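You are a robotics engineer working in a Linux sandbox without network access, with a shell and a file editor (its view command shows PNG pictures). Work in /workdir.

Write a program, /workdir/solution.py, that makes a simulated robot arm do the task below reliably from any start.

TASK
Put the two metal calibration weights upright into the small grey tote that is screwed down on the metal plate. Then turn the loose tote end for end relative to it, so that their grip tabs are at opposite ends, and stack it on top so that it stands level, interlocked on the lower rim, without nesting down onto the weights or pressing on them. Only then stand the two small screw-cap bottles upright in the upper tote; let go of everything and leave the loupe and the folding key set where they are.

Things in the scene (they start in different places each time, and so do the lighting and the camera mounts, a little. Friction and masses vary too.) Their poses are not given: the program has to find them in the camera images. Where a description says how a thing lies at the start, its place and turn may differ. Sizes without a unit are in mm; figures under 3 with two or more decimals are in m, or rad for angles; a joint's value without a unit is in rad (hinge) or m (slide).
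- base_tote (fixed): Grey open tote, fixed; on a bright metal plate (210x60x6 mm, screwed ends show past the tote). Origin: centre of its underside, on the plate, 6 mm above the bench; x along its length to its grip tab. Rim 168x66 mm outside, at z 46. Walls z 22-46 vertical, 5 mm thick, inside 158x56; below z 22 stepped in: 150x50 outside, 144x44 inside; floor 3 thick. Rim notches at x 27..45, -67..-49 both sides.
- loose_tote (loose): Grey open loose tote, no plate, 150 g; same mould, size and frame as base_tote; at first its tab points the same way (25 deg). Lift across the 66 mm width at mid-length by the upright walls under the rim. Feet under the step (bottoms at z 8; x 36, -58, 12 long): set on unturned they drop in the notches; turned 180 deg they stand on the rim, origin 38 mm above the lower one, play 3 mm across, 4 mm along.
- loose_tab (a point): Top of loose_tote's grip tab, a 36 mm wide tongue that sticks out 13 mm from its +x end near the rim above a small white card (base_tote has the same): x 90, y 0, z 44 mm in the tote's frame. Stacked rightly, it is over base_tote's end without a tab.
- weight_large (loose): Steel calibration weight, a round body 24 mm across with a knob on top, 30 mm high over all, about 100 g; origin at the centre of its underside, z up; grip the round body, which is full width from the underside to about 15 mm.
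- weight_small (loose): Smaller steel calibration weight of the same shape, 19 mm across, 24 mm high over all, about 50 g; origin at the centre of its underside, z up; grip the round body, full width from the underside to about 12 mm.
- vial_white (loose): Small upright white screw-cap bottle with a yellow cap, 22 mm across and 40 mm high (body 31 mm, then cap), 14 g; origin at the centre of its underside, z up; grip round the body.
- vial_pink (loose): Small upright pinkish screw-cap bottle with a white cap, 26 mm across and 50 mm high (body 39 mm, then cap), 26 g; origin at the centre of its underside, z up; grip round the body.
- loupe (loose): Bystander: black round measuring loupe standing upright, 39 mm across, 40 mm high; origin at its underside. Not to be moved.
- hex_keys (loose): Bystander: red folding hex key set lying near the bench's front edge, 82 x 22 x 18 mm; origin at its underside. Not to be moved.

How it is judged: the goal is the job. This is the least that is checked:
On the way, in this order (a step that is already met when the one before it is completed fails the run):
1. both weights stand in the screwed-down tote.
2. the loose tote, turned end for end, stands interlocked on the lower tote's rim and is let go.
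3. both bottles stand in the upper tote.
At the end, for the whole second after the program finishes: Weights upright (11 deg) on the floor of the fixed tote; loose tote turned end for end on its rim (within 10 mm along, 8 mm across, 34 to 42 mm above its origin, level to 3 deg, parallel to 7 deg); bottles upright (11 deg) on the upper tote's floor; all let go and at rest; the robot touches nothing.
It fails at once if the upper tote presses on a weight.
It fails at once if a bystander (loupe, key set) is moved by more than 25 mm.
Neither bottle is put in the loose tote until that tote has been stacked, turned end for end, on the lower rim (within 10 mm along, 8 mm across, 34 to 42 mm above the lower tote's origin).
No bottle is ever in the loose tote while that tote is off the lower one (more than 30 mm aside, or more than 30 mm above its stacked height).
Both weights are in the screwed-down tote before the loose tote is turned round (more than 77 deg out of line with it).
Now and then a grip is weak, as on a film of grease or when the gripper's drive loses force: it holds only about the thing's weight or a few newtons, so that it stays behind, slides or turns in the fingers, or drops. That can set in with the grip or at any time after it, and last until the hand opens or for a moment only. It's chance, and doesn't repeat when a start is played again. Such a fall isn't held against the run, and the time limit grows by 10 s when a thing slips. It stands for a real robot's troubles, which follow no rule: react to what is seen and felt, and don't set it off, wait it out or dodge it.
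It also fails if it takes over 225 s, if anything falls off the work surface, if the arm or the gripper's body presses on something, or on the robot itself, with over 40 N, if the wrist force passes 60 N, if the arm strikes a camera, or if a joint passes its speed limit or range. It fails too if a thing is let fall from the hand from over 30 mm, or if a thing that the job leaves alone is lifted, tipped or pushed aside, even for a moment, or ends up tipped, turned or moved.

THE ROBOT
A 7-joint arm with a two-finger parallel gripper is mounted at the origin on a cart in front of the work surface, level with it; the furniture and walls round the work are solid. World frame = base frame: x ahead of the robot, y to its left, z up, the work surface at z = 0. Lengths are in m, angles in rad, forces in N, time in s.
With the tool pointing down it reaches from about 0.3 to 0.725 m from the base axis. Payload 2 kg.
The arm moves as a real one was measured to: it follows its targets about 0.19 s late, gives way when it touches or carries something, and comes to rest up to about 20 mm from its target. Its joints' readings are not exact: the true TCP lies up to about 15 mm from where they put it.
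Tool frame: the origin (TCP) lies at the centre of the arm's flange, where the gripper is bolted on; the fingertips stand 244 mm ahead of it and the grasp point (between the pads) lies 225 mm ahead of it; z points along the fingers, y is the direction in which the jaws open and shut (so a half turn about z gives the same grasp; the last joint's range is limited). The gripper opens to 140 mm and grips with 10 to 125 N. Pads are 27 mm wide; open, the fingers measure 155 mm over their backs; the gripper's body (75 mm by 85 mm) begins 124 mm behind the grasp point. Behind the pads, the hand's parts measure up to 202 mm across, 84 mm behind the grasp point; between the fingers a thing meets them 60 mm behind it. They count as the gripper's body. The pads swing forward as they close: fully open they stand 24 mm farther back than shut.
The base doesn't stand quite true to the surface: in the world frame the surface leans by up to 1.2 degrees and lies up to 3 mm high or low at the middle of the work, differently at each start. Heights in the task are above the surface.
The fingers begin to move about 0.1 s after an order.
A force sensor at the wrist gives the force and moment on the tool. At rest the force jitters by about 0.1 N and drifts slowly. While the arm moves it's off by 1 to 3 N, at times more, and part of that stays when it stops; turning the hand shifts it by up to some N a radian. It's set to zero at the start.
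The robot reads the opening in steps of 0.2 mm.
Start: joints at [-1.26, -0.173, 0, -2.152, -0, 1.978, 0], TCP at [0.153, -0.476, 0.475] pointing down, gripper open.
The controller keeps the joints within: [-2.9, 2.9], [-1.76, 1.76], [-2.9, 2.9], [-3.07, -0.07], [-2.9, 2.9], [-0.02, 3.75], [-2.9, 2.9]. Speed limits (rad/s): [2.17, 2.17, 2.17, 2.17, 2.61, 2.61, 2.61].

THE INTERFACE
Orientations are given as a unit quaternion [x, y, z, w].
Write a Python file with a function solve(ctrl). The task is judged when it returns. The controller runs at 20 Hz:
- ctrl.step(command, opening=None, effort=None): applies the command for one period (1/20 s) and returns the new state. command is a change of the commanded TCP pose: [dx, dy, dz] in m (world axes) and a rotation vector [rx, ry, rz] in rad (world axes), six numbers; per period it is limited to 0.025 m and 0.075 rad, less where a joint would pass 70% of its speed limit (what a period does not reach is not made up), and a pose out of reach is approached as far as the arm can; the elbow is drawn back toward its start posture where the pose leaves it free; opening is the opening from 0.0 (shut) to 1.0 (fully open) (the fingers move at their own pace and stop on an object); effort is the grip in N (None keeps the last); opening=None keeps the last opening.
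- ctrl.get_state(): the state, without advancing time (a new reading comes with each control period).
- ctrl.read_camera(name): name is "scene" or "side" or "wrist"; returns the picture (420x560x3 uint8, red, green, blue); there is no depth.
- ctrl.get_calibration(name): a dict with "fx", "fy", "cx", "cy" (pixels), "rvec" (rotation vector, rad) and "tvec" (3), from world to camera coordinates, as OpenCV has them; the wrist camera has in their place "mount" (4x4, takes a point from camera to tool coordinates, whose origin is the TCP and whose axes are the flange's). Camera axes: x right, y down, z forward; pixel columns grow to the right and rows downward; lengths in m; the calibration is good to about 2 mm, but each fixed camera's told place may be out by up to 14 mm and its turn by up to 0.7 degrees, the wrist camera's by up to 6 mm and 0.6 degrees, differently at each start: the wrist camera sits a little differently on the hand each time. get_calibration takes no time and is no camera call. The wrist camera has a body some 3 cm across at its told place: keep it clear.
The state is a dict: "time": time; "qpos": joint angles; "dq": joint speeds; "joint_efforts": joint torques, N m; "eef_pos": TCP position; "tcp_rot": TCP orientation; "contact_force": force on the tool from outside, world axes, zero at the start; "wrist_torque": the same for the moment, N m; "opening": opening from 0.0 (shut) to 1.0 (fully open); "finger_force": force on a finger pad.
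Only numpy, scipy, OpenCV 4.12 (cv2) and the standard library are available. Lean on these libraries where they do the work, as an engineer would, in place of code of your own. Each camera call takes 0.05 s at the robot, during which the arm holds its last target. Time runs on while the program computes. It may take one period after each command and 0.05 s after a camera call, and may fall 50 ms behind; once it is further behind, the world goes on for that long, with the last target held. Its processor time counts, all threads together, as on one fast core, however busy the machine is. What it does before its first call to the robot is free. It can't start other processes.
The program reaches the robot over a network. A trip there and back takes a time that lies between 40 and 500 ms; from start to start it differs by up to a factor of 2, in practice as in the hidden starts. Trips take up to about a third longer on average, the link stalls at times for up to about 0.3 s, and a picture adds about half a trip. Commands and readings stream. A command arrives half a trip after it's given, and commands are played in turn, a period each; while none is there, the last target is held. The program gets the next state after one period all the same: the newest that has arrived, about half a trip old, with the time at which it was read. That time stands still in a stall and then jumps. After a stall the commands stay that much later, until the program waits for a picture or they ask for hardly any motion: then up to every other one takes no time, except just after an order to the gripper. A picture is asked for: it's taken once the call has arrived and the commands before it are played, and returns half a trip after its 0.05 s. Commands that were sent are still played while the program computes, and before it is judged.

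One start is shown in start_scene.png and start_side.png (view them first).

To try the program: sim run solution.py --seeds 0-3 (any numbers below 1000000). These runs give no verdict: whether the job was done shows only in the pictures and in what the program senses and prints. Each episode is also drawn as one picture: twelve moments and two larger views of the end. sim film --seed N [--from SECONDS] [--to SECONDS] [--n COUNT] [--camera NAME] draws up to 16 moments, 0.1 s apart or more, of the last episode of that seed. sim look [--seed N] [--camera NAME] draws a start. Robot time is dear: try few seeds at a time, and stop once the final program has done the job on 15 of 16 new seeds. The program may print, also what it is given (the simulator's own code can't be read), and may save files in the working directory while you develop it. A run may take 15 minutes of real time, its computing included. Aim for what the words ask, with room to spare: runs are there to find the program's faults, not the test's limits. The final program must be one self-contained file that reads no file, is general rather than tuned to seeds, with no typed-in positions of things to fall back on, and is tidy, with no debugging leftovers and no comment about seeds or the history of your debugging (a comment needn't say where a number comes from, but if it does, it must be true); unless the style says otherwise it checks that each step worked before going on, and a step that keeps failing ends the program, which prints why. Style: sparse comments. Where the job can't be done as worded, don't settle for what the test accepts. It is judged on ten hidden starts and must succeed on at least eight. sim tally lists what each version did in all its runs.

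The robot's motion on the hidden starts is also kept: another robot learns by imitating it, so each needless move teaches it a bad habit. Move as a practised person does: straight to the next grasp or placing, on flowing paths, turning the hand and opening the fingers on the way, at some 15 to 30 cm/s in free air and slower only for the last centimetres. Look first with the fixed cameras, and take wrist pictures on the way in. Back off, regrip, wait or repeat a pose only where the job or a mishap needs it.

View /workdir/start_scene.png

View /workdir/start_side.png

```bash
cd /workdir; ls -la; sim --help; sim run --help; sim look --help; sim film --help; nproc; python3 -V
```

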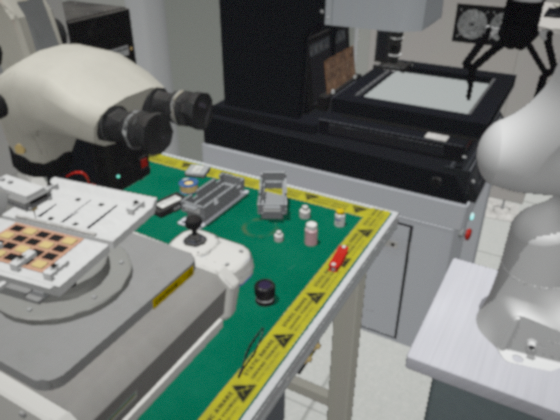

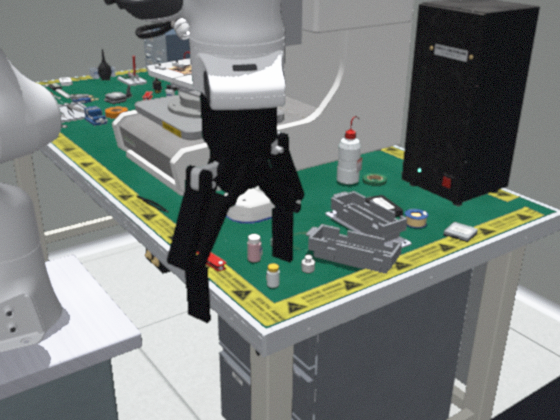

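```text
total 744
drwxr-xr-x  3 agent agent   4096 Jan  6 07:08 .
drwxr-xr-x 23 root  root    4096 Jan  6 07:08 ..
drwxr-xr-x  2 agent agent   4096 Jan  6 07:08 pics
-rw-r--r--  1 agent agent 345555 Jan  1  1970 start_scene.png
-rw-r--r--  1 agent agent 401352 Jan  1  1970 start_side.png
usage: sim [-h] {run,look,film,tally} ...

positional arguments:
  {run,look,film,tally}

options:
  -h, --help            show this help message and exit
usage: sim run [-h] [--seeds SEEDS] [--film] program

positional arguments:
  program

options:
  -h, --help     show this help message and exit
  --seeds SEEDS
  --film
usage: sim look [-h] [--seed SEED] [--camera CAMERA]

options:
  -h, --help       show this help message and exit
  --seed SEED
  --camera CAMERA
usage: sim film [-h] [--seed SEED] [--from START] [--to STOP] [--n N]
                [--camera CAMERA]

options:
  -h, --help       show this help message and exit
  --seed SEED
  --from START
  --to STOP
  --n N
  --camera CAMERA
4
Python 3.13.15
```

```bash
cd /workdir; for s in 0 1 2 3; do sim look --seed $s; done; sim look --seed 0 --camera wrist; ls -la pics; python3 -c "import cv2, scipy, numpy; print(cv2.__version__, scipy.__version__, numpy.__version__)"; pip list 2>/dev/null
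```

```text
picture: /workdir/pics/look_1.png
picture: /workdir/pics/look_2.png
picture: /workdir/pics/look_3.png
picture: /workdir/pics/look_4.png
picture: /workdir/pics/look_5.png
total 1612
drwxr-xr-x 2 agent agent   4096 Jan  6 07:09 .
drwxr-xr-x 3 agent agent   4096 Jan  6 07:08 ..
-rw-r--r-- 1 agent agent 323622 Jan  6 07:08 look_1.png
-rw-r--r-- 1 agent agent 338168 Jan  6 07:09 look_2.png
-rw-r--r-- 1 agent agent 338569 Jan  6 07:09 look_3.png
-rw-r--r-- 1 agent agent 344076 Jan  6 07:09 look_4.png
-rw-r--r-- 1 agent agent 284747 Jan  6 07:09 look_5.png
4.12.0 1.16.1 2.3.5
```

```bash
cd /workdir; cat > probe.py <<'E'
import numpy as np, cv2, pickle, time
def solve(ctrl):
    d={}
    for n in ['scene','side','wrist']:
        d[n]=ctrl.get_calibration(n); print(n,d[n])
    s=ctrl.get_state(); print(s)
    im={n:ctrl.read_camera(n) for n in d}
    print(ctrl.get_state()['time'])
    pickle.dump((d,s,im),open('data/p_%d.pkl'%int(time.time()*1000),'wb'))
E
mkdir -p data; sim run probe.py --seeds 0-1; ls data; python3 -c "
import cv2,numpy as np
I=[cv2.imread(f'pics/look_{i}.png') for i in range(1,5)]
cv2.imwrite('pics/a.png',np.vstack([np.hstack(I[:2]),np.hstack(I[2:])]))"
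```

View /workdir/pics/a.png

View /workdir/pics/look_5.png

```text
seed 0: ran (3.52 s)
  peaks (forces smoothed over 0.04 s; joint_speed as a share of its limit): {'wrist_N': 0.05, 'joint_speed': 0.0}
  printed:
    scene {'fx': 544.6012974255468, 'fy': 544.6012974255468, 'cx': 274.1170965908968, 'cy': 209.08593017193286, 'rvec': array([ 0.59970293, -2.45294294,  1.37986831]), 'tvec': array([0.41573402, 0.18224406, 0.93458427])}
    side {'fx': 649.1336738643643, 'fy': 649.1336738643643, 'cx': 281.9449585813235, 'cy': 220.0650887896058, 'rvec': array([ 1.90965481, -0.65409041,  0.37306713]), 'tvec': array([-0.43988355,  0.17830806,  1.09394104])}
    wrist {'fx': 442.9016134402043, 'fy': 442.9016134402043, 'cx': 279.73785651019193, 'cy': 207.53323758534606, 'mount': array([[ 2.60219148e-04,  9.71297284e-01,  2.37868699e-01,
            -7.98471026e-02],
           [-9.99999836e-01,  1.31569213e-04,  5.56720105e-04,
            -4.42275947e-05],
           [ 5.09444529e-04, -2.37868805e-01,  9.71297160e-01,
             1.95215975e-02],
           [ 0.00000000e+00,  0.00000000e+00,  0.00000000e+00,
             1.00000000e+00]])}
    {'time': 0.0, 'qpos': array([-1.26000773e+00, -1.70582888e-01,  1.48255762e-05, -2.15258930e+00,
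           -1.11188069e-07,  1.97839797e+00,  1.45274378e-05]), 'dq': array([-0.00371643, -0.001506  , -0.00329329,  0.00016887,  0.00163477,
            0.00538769,  0.00043957]), 'joint_efforts': array([ -0.10301812, -25.94012598,  -0.27473044,  24.2548729 ,
             0.64819686,   2.65691558,  -0.02691465]), 'eef_pos': array([ 0.15298503, -0.47627119,  0.47326625]), 'tcp_rot': array([ 0.80802395, -0.58914687, -0.00145865, -0.00106188]), 'contact_force': array([0., 0., 0.]), 'wrist_torque': array([-0.00152784, -0.00098826, -0.00229811]), 'finger_force': 0.0, 'opening': 0.9999428571428571}
    1.975
seed 1: ran (3.78 s)
  peaks (forces smoothed over 0.04 s; joint_speed as a share of its limit): {'wrist_N': 0.07, 'joint_speed': 0.0}
  printed:
    scene {'fx': 544.6012974255468, 'fy': 544.6012974255468, 'cx': 274.1170965908968, 'cy': 209.08593017193286, 'rvec': array([ 0.68094075, -2.43512098,  1.38657591]), 'tvec': array([0.46673041, 0.19245315, 0.92758699])}
    side {'fx': 649.1336738643643, 'fy': 649.1336738643643, 'cx': 281.9449585813235, 'cy': 220.0650887896058, 'rvec': array([ 1.96720192, -0.65803626,  0.36558104]), 'tvec': array([-0.45565426,  0.16362802,  1.10010705])}
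    wrist {'fx': 442.9016134402043, 'fy': 442.9016134402043, 'cx': 279.73785651019193, 'cy': 207.53323758534606, 'mount': array([[ 2.60219148e-04,  9.71297284e-01,  2.37868699e-01,
            -7.98467610e-02],
           [-9.99999836e-01,  1.31569213e-04,  5.56720105e-04,
            -4.72874315e-05],
           [ 5.09444529e-04, -2.37868805e-01,  9.71297160e-01,
             1.95193279e-02],
           [ 0.00000000e+00,  0.00000000e+00,  0.00000000e+00,
             1.00000000e+00]])}
    {'time': 0.0, 'qpos': array([-1.25999845e+00, -1.70594040e-01,  1.71588902e-06, -2.15260717e+00,
            2.60408416e-06,  1.97842232e+00, -3.89644101e-06]), 'dq': array([-0.0029907 , -0.00043302,  0.00391479,  0.00277196,  0.00240747,
            0.00300031,  0.00149664]), 'joint_efforts': array([  0.406009  , -26.10543934,   0.32070754,  24.24071257,
             0.68509143,   2.6478928 ,  -0.02891191]), 'eef_pos': array([ 0.15298247, -0.47626964,  0.47326551]), 'tcp_rot': array([ 0.808028  , -0.58914134, -0.00145012, -0.0010586 ]), 'contact_force': array([0., 0., 0.]), 'wrist_torque': array([ 0.0022678 , -0.00518863,  0.00153511]), 'finger_force': 0.0, 'opening': 0.9999428571428571}
    2.175
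2 run
p_1799219357533.pkl
p_1799219357886.pkl
```

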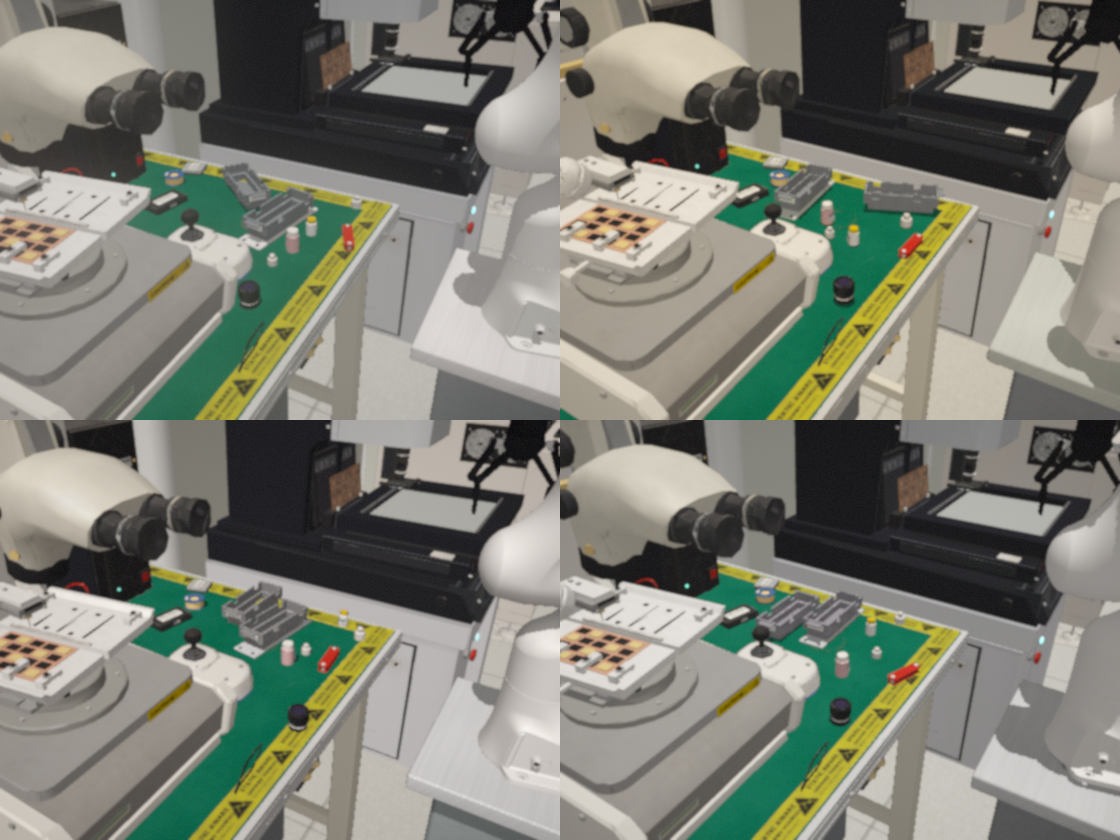

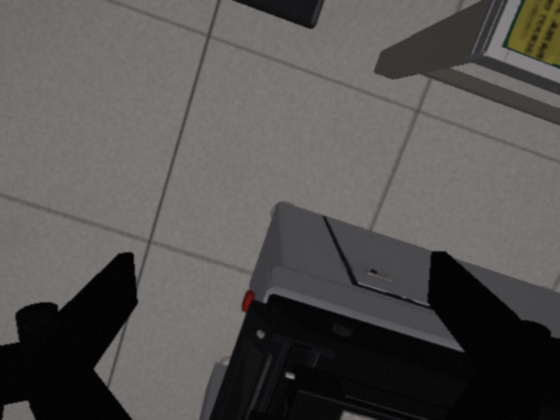

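```bash
cd /workdir; cat > rect.py <<'E'
import numpy as np, cv2, pickle, glob
def rect(im,c,z=0,x0=.25,x1=.85,y0=-.55,y1=.15,s=1000):
    R=cv2.Rodrigues(c['rvec'])[0];K=np.array([[c['fx'],0,c['cx']],[0,c['fy'],c['cy']],[0,0,1]])
    A=np.array([[0,-1/s,x1],[-1/s,0,y1],[0,0,1]])
    H=K@np.c_[R[:,:2],R[:,2]*z+c['tvec']]@A
    o=cv2.warpPerspective(im,H,(int((y1-y0)*s),int((x1-x0)*s)),flags=cv2.INTER_CUBIC|cv2.WARP_INVERSE_MAP)
    for x in np.arange(.3,x1,.1): cv2.putText(o,'%.1f'%x,(0,int((x1-x)*s)),0,.4,(255,0,255));cv2.line(o,(0,int((x1-x)*s)),(2000,int((x1-x)*s)),(255,0,255))
    for y in np.arange(-.5,y1,.1): cv2.putText(o,'%.1f'%y,(int((y1-y)*s),10),0,.4,(255,0,255));cv2.line(o,(int((y1-y)*s),0),(int((y1-y)*s),2000),(255,0,255))
    return o
if __name__=='__main__':
  rows=[]
  for f in sorted(glob.glob('data/p_*')):
    d,s,im=pickle.load(open(f,'rb'))
    for n in ['scene','side']:
        R=cv2.Rodrigues(d[n]['rvec'])[0];print(n,-R.T@d[n]['tvec'])
    rows.append(np.hstack([rect(im[n],d[n]) for n in ['scene','side']]))
  cv2.imwrite('pics/a.png',np.vstack(rows)[...,::-1])
  cv2.imwrite('pics/b.png',cv2.resize(im['side'][140:340,180:500],None,fx=4,fy=4,interpolation=cv2.INTER_CUBIC)[...,::-1])
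E
python3 rect.py
```

View /workdir/pics/a.png

View /workdir/pics/b.png

```text
scene [0.01523892 0.81281398 0.64699045]
side [-0.177653   -1.01456236  0.60091673]
scene [0.04513002 0.84137652 0.63666469]
side [-0.14946111 -1.0029535   0.64527212]
```

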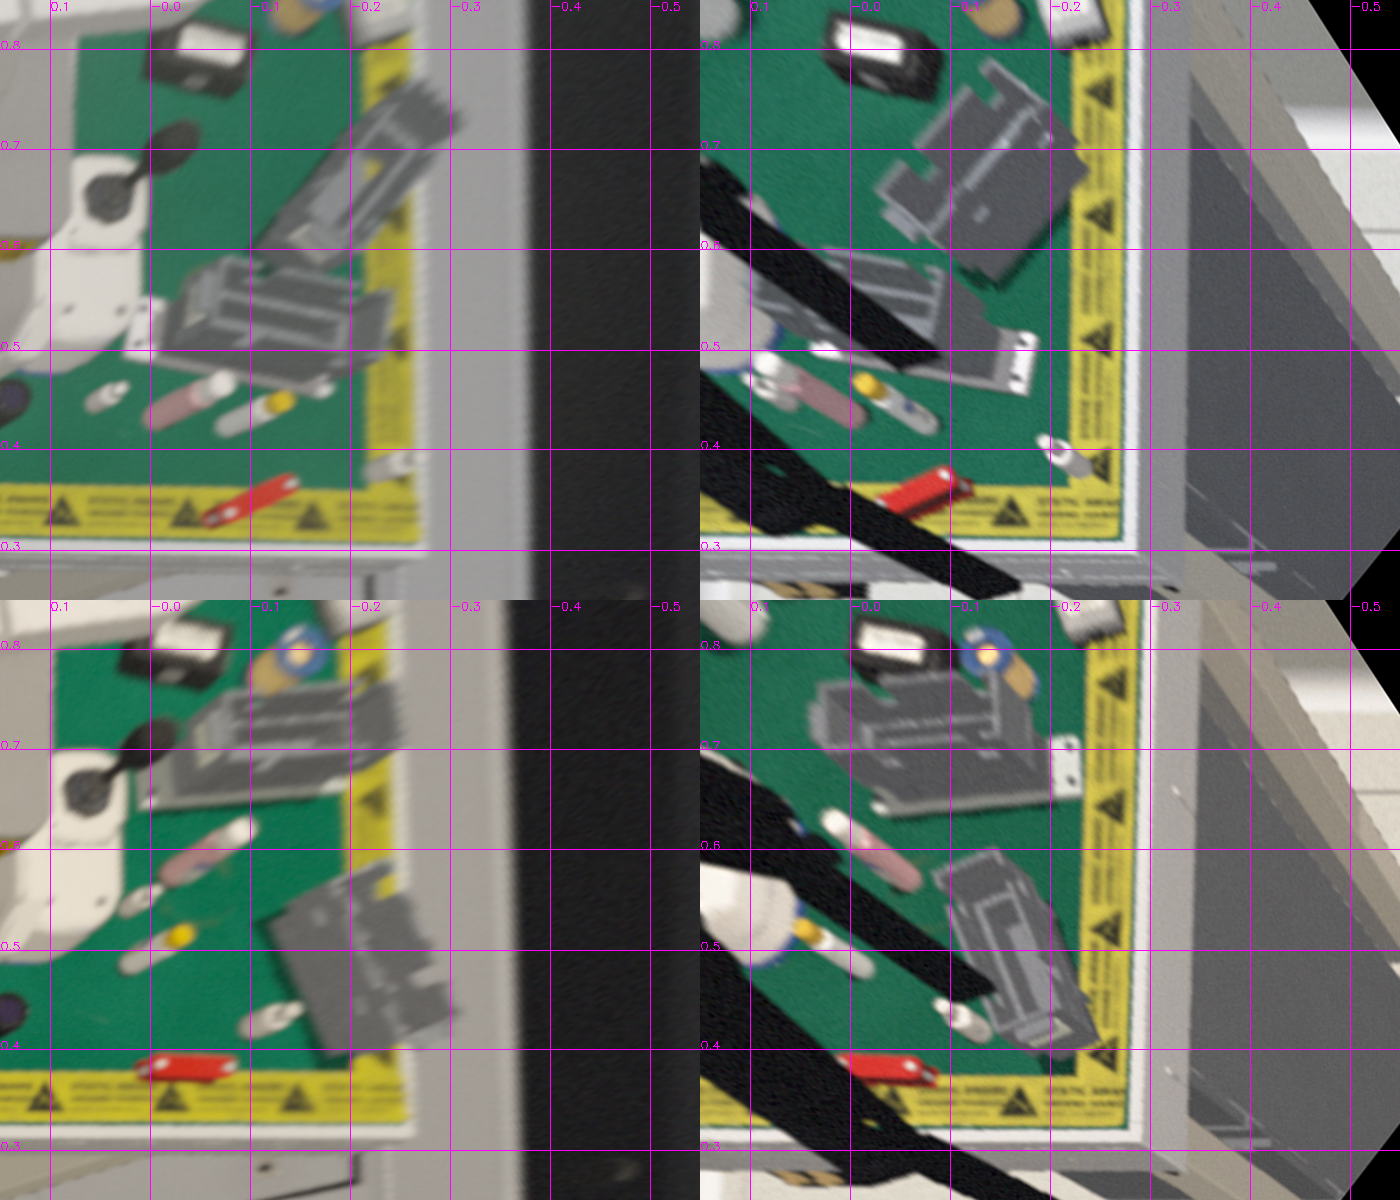

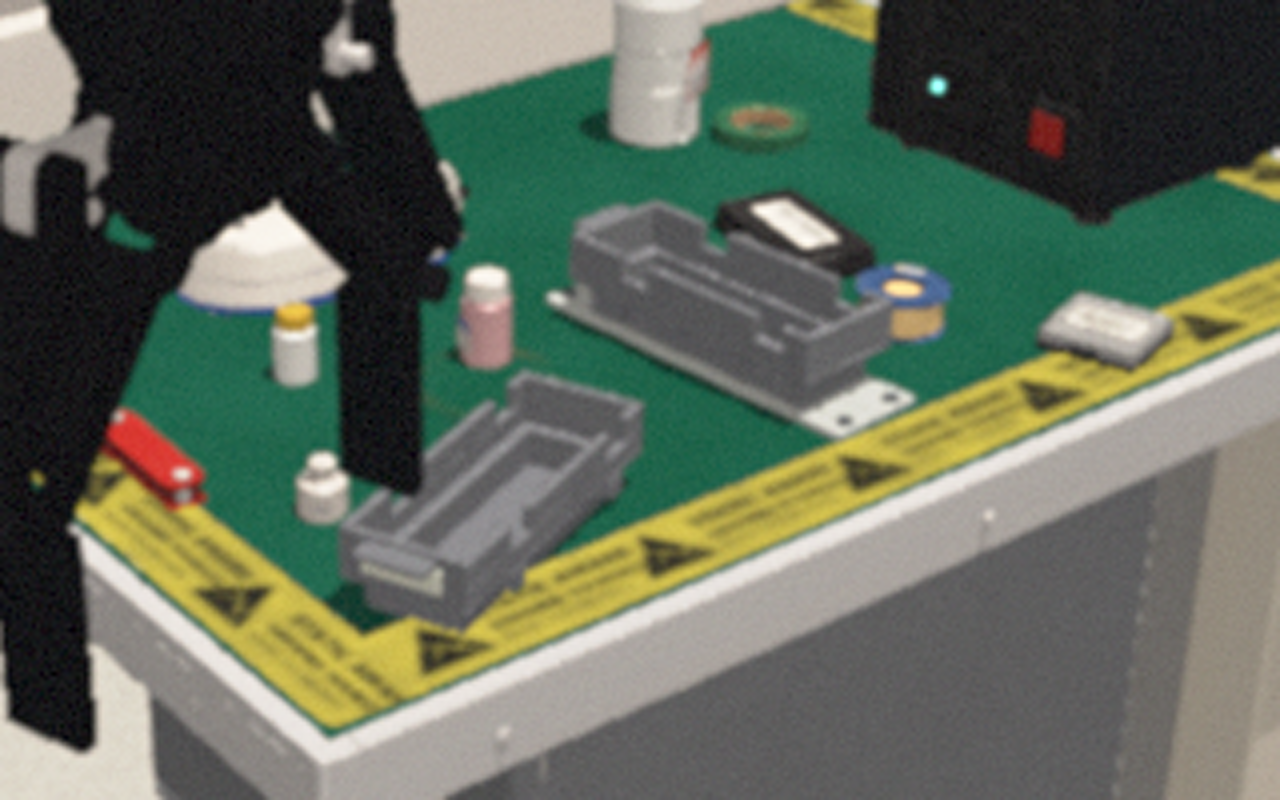

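```bash
cd /workdir; rm pics/look*; for s in 2 3 4 5 6 7 8 9 10 11 12 13; do sim look --seed $s --camera side; done > l.txt; python3 -c "
import cv2,numpy as np
I=[cv2.resize(cv2.imread(l.split()[1])[140:340,180:480],None,fx=1.6,fy=1.6,interpolation=cv2.INTER_CUBIC) for l in open('l.txt')]
cv2.imwrite('pics/a.png',np.vstack([np.hstack(I[i:i+3]) for i in range(0,12,3)]))"
cat > ex1.py <<'E'
import numpy as np, cv2, pickle, time
from scipy.spatial.transform import Rotation as Ro
def down(y): return Ro.from_euler('z',y)*Ro.from_euler('x',np.pi)
def solve(ctrl):
    cal={n:ctrl.get_calibration(n) for n in ['scene','side','wrist']}
    s=ctrl.get_state(); log=[]; pics=[]
    P=[np.array([0.153,-0.476,0.475]),-1.26]
    def step(p,y,o=None):
        d=np.r_[p-P[0],0,0,y-P[1]]; P[0]=p;P[1]=y
        s=ctrl.step(d,opening=o); log.append((p.copy(),y,s))
    def move(p,y,T,o=None,w=14):
        p0,y0=P[0].copy(),P[1];n=int(T*20)
        for i in range(1,n+1):
            u=i/n;u=u**3*(10-15*u+6*u*u); step(p0+(np.array(p)-p0)*u,y0+(y-y0)*u,o)
        for i in range(w): step(P[0],P[1])
    def pic(n='wrist'):
        a=ctrl.get_state(); im=ctrl.read_camera(n); b=ctrl.get_state(); pics.append((n,im,a,b)); print(n,a['time'],b['time'],(b['eef_pos']-P[0]).round(4))
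    pic('scene');pic('side')
    move([.45,-.14,.50],0,2.5);pic();pic('side');pic('scene')
    move([.47,-.10,.37],0,1.5,.7);pic()
    move([.62,-.12,.37],0,1.5,.5);pic()
    move([.55,-.12,.37],-1.5,2,.3);pic()
    move([.55,-.12,.37],1.5,3.5,.15);pic()
    move([.42,-.17,.35],0,2,0.);pic();pic('side')
    for d in [[.002,0,0],[.002,0,0],[-.004,0,0],[0,.002,0],[0,.002,0],[0,-.004,0],[0,0,.002],[0,0,.002],[0,0,-.004]]:
        move(P[0]+d,0,.3,w=14)
    pic()
    pickle.dump((cal,log,pics),open('data/e_%d.pkl'%int(time.time()*1000),'wb'))
E
sim run ex1.py --seeds 0-1; ls data pics
```

View /workdir/pics/a.png

```text
seed 0: ran (36.83 s)
  peaks (forces smoothed over 0.04 s; joint_speed as a share of its limit): {'wrist_N': 2.03, 'joint_speed': 0.57}
  printed:
    scene 0.0 0.5 [-0.     -0.0003 -0.0017]
    side 0.5 1.275 [-0.     -0.0003 -0.0017]
    wrist 4.4583 5.3583 [-0.0035  0.0021 -0.0066]
    side 5.3583 6.1083 [-0.0035  0.0021 -0.0066]
    scene 6.1083 6.7833 [-0.0035  0.0021 -0.0066]
    wrist 9.05 9.9 [-0.0004 -0.0013 -0.0014]
    wrist 12.0833 12.8833 [-0.0049 -0.0003 -0.0055]
    wrist 15.5333 16.3417 [ 0.0059 -0.0027 -0.0069]
    wrist 20.55 21.2917 [ 0.0063  0.0002 -0.0074]
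    wrist 24.0583 24.8833 [ 0.0054 -0.0012 -0.0058]
    side 24.8833 25.575 [ 0.0054 -0.0012 -0.0058]
    wrist 34.5917 35.3167 [ 0.0033 -0.0011 -0.0039]
seed 1: ran (37.91 s)
  peaks (forces smoothed over 0.04 s; joint_speed as a share of its limit): {'wrist_N': 0.99, 'joint_speed': 0.57}
  printed:
    scene 0.0 0.5417 [-0.     -0.0003 -0.0017]
    side 0.5417 1.4667 [-0.     -0.0003 -0.0017]
    wrist 4.5667 5.5167 [-0.0035  0.002  -0.0066]
    side 5.5167 6.3667 [-0.0034  0.0021 -0.0066]
    scene 6.3667 7.1417 [-0.0034  0.0021 -0.0066]
    wrist 9.3667 10.225 [-0.0004 -0.0013 -0.0014]
    wrist 12.4083 13.325 [-0.0049 -0.0003 -0.0055]
    wrist 16.0333 16.9167 [ 0.0059 -0.0027 -0.0069]
    wrist 21.0167 22.0 [ 0.0063  0.0002 -0.0074]
    wrist 24.7 25.5833 [ 0.0054 -0.0012 -0.0058]
    side 25.5833 26.4417 [ 0.0054 -0.0012 -0.0058]
    wrist 35.4083 36.3583 [ 0.0033 -0.0011 -0.0039]
seed 0 drawn, picture: /workdir/pics/film_4_0.png
seed 1 drawn, picture: /workdir/pics/film_4_1.png
2 run
data:
e_1799219471096.pkl
e_1799219472910.pkl
p_1799219357533.pkl
p_1799219357886.pkl

pics:
a.png
b.png
film_4_0.png
film_4_1.png
look_10.png
look_11.png
look_12.png
look_13.png
look_14.png
look_15.png
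look_16.png
look_17.png
look_6.png
look_7.png
look_8.png
look_9.png
```

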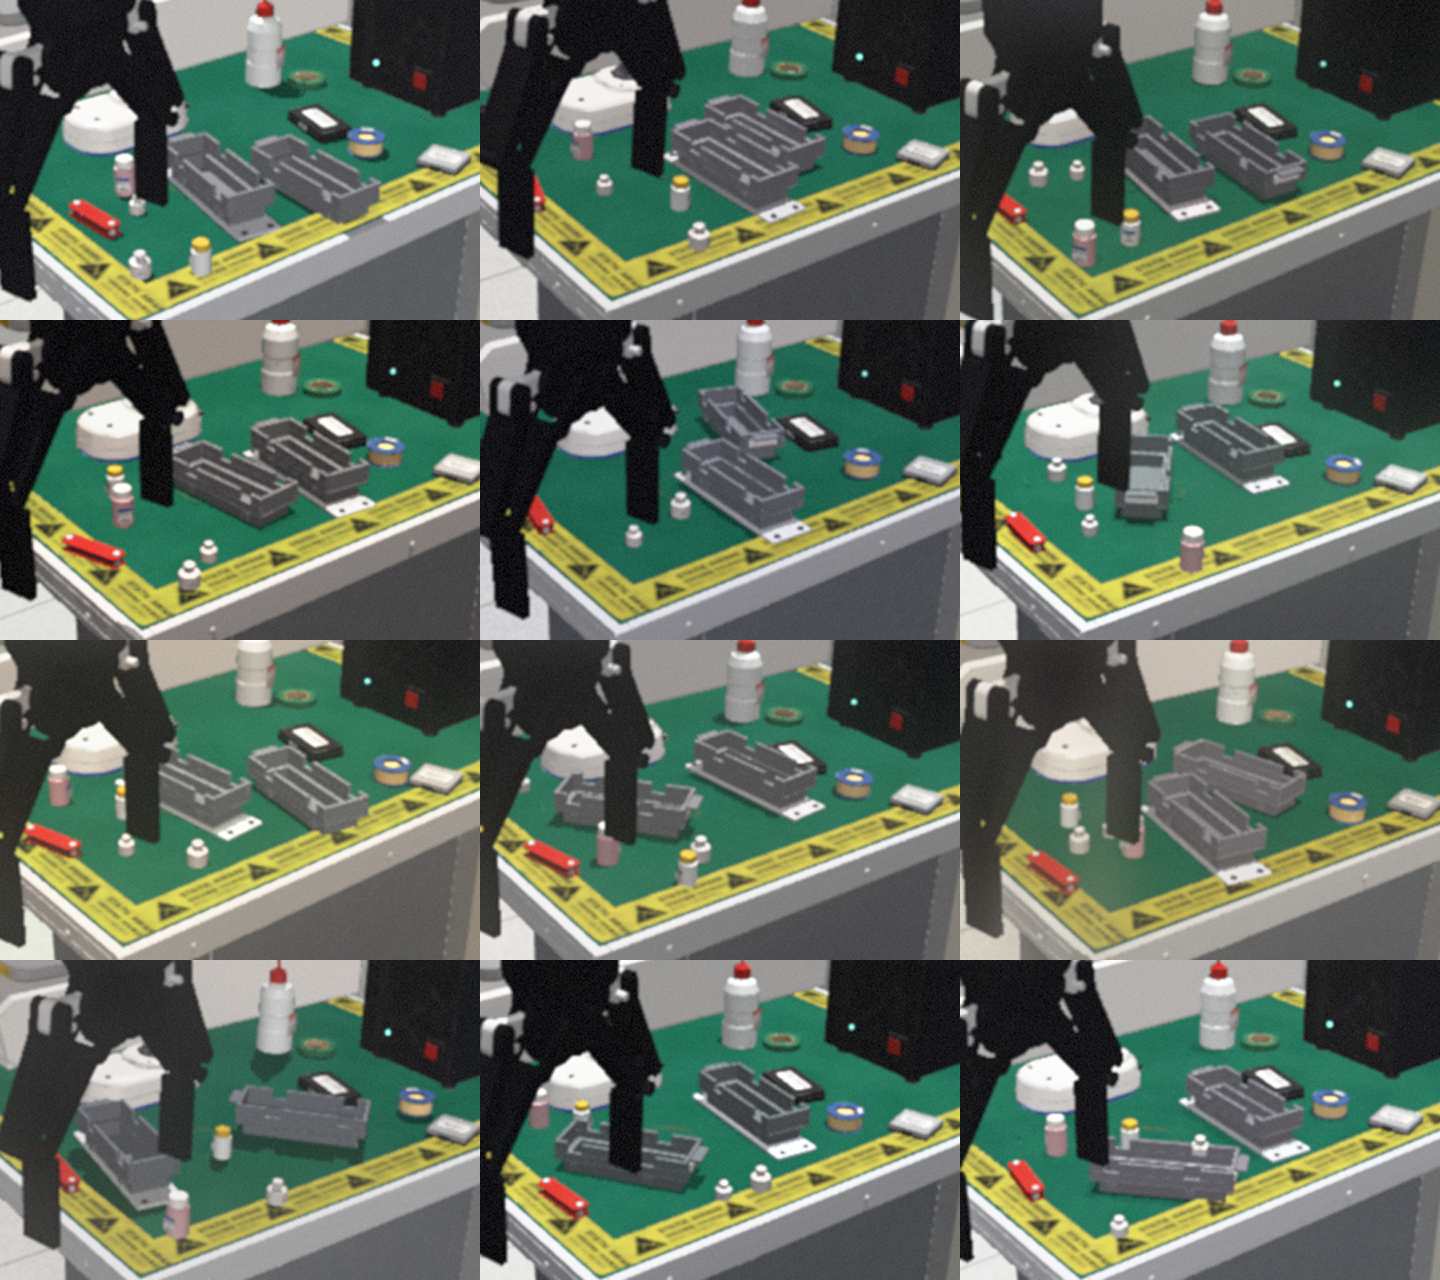

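```bash
cd /workdir; python3 -c "
import cv2,numpy as np,pickle,glob
for k,f in enumerate(sorted(glob.glob('data/e_*'))):
    cal,log,pics=pickle.load(open(f,'rb'))
    I=[p[1] for p in pics[2:]]
    I=I[:1]+I[3:]+I[1:2]
    cv2.imwrite('pics/%s.png'%'ab'[k],np.vstack([np.hstack(I[i:i+3]) for i in range(0,9,3)])[...,::-1])
"
```

View /workdir/pics/a.png

View /workdir/pics/b.png

View /workdir/pics/film_4_0.png

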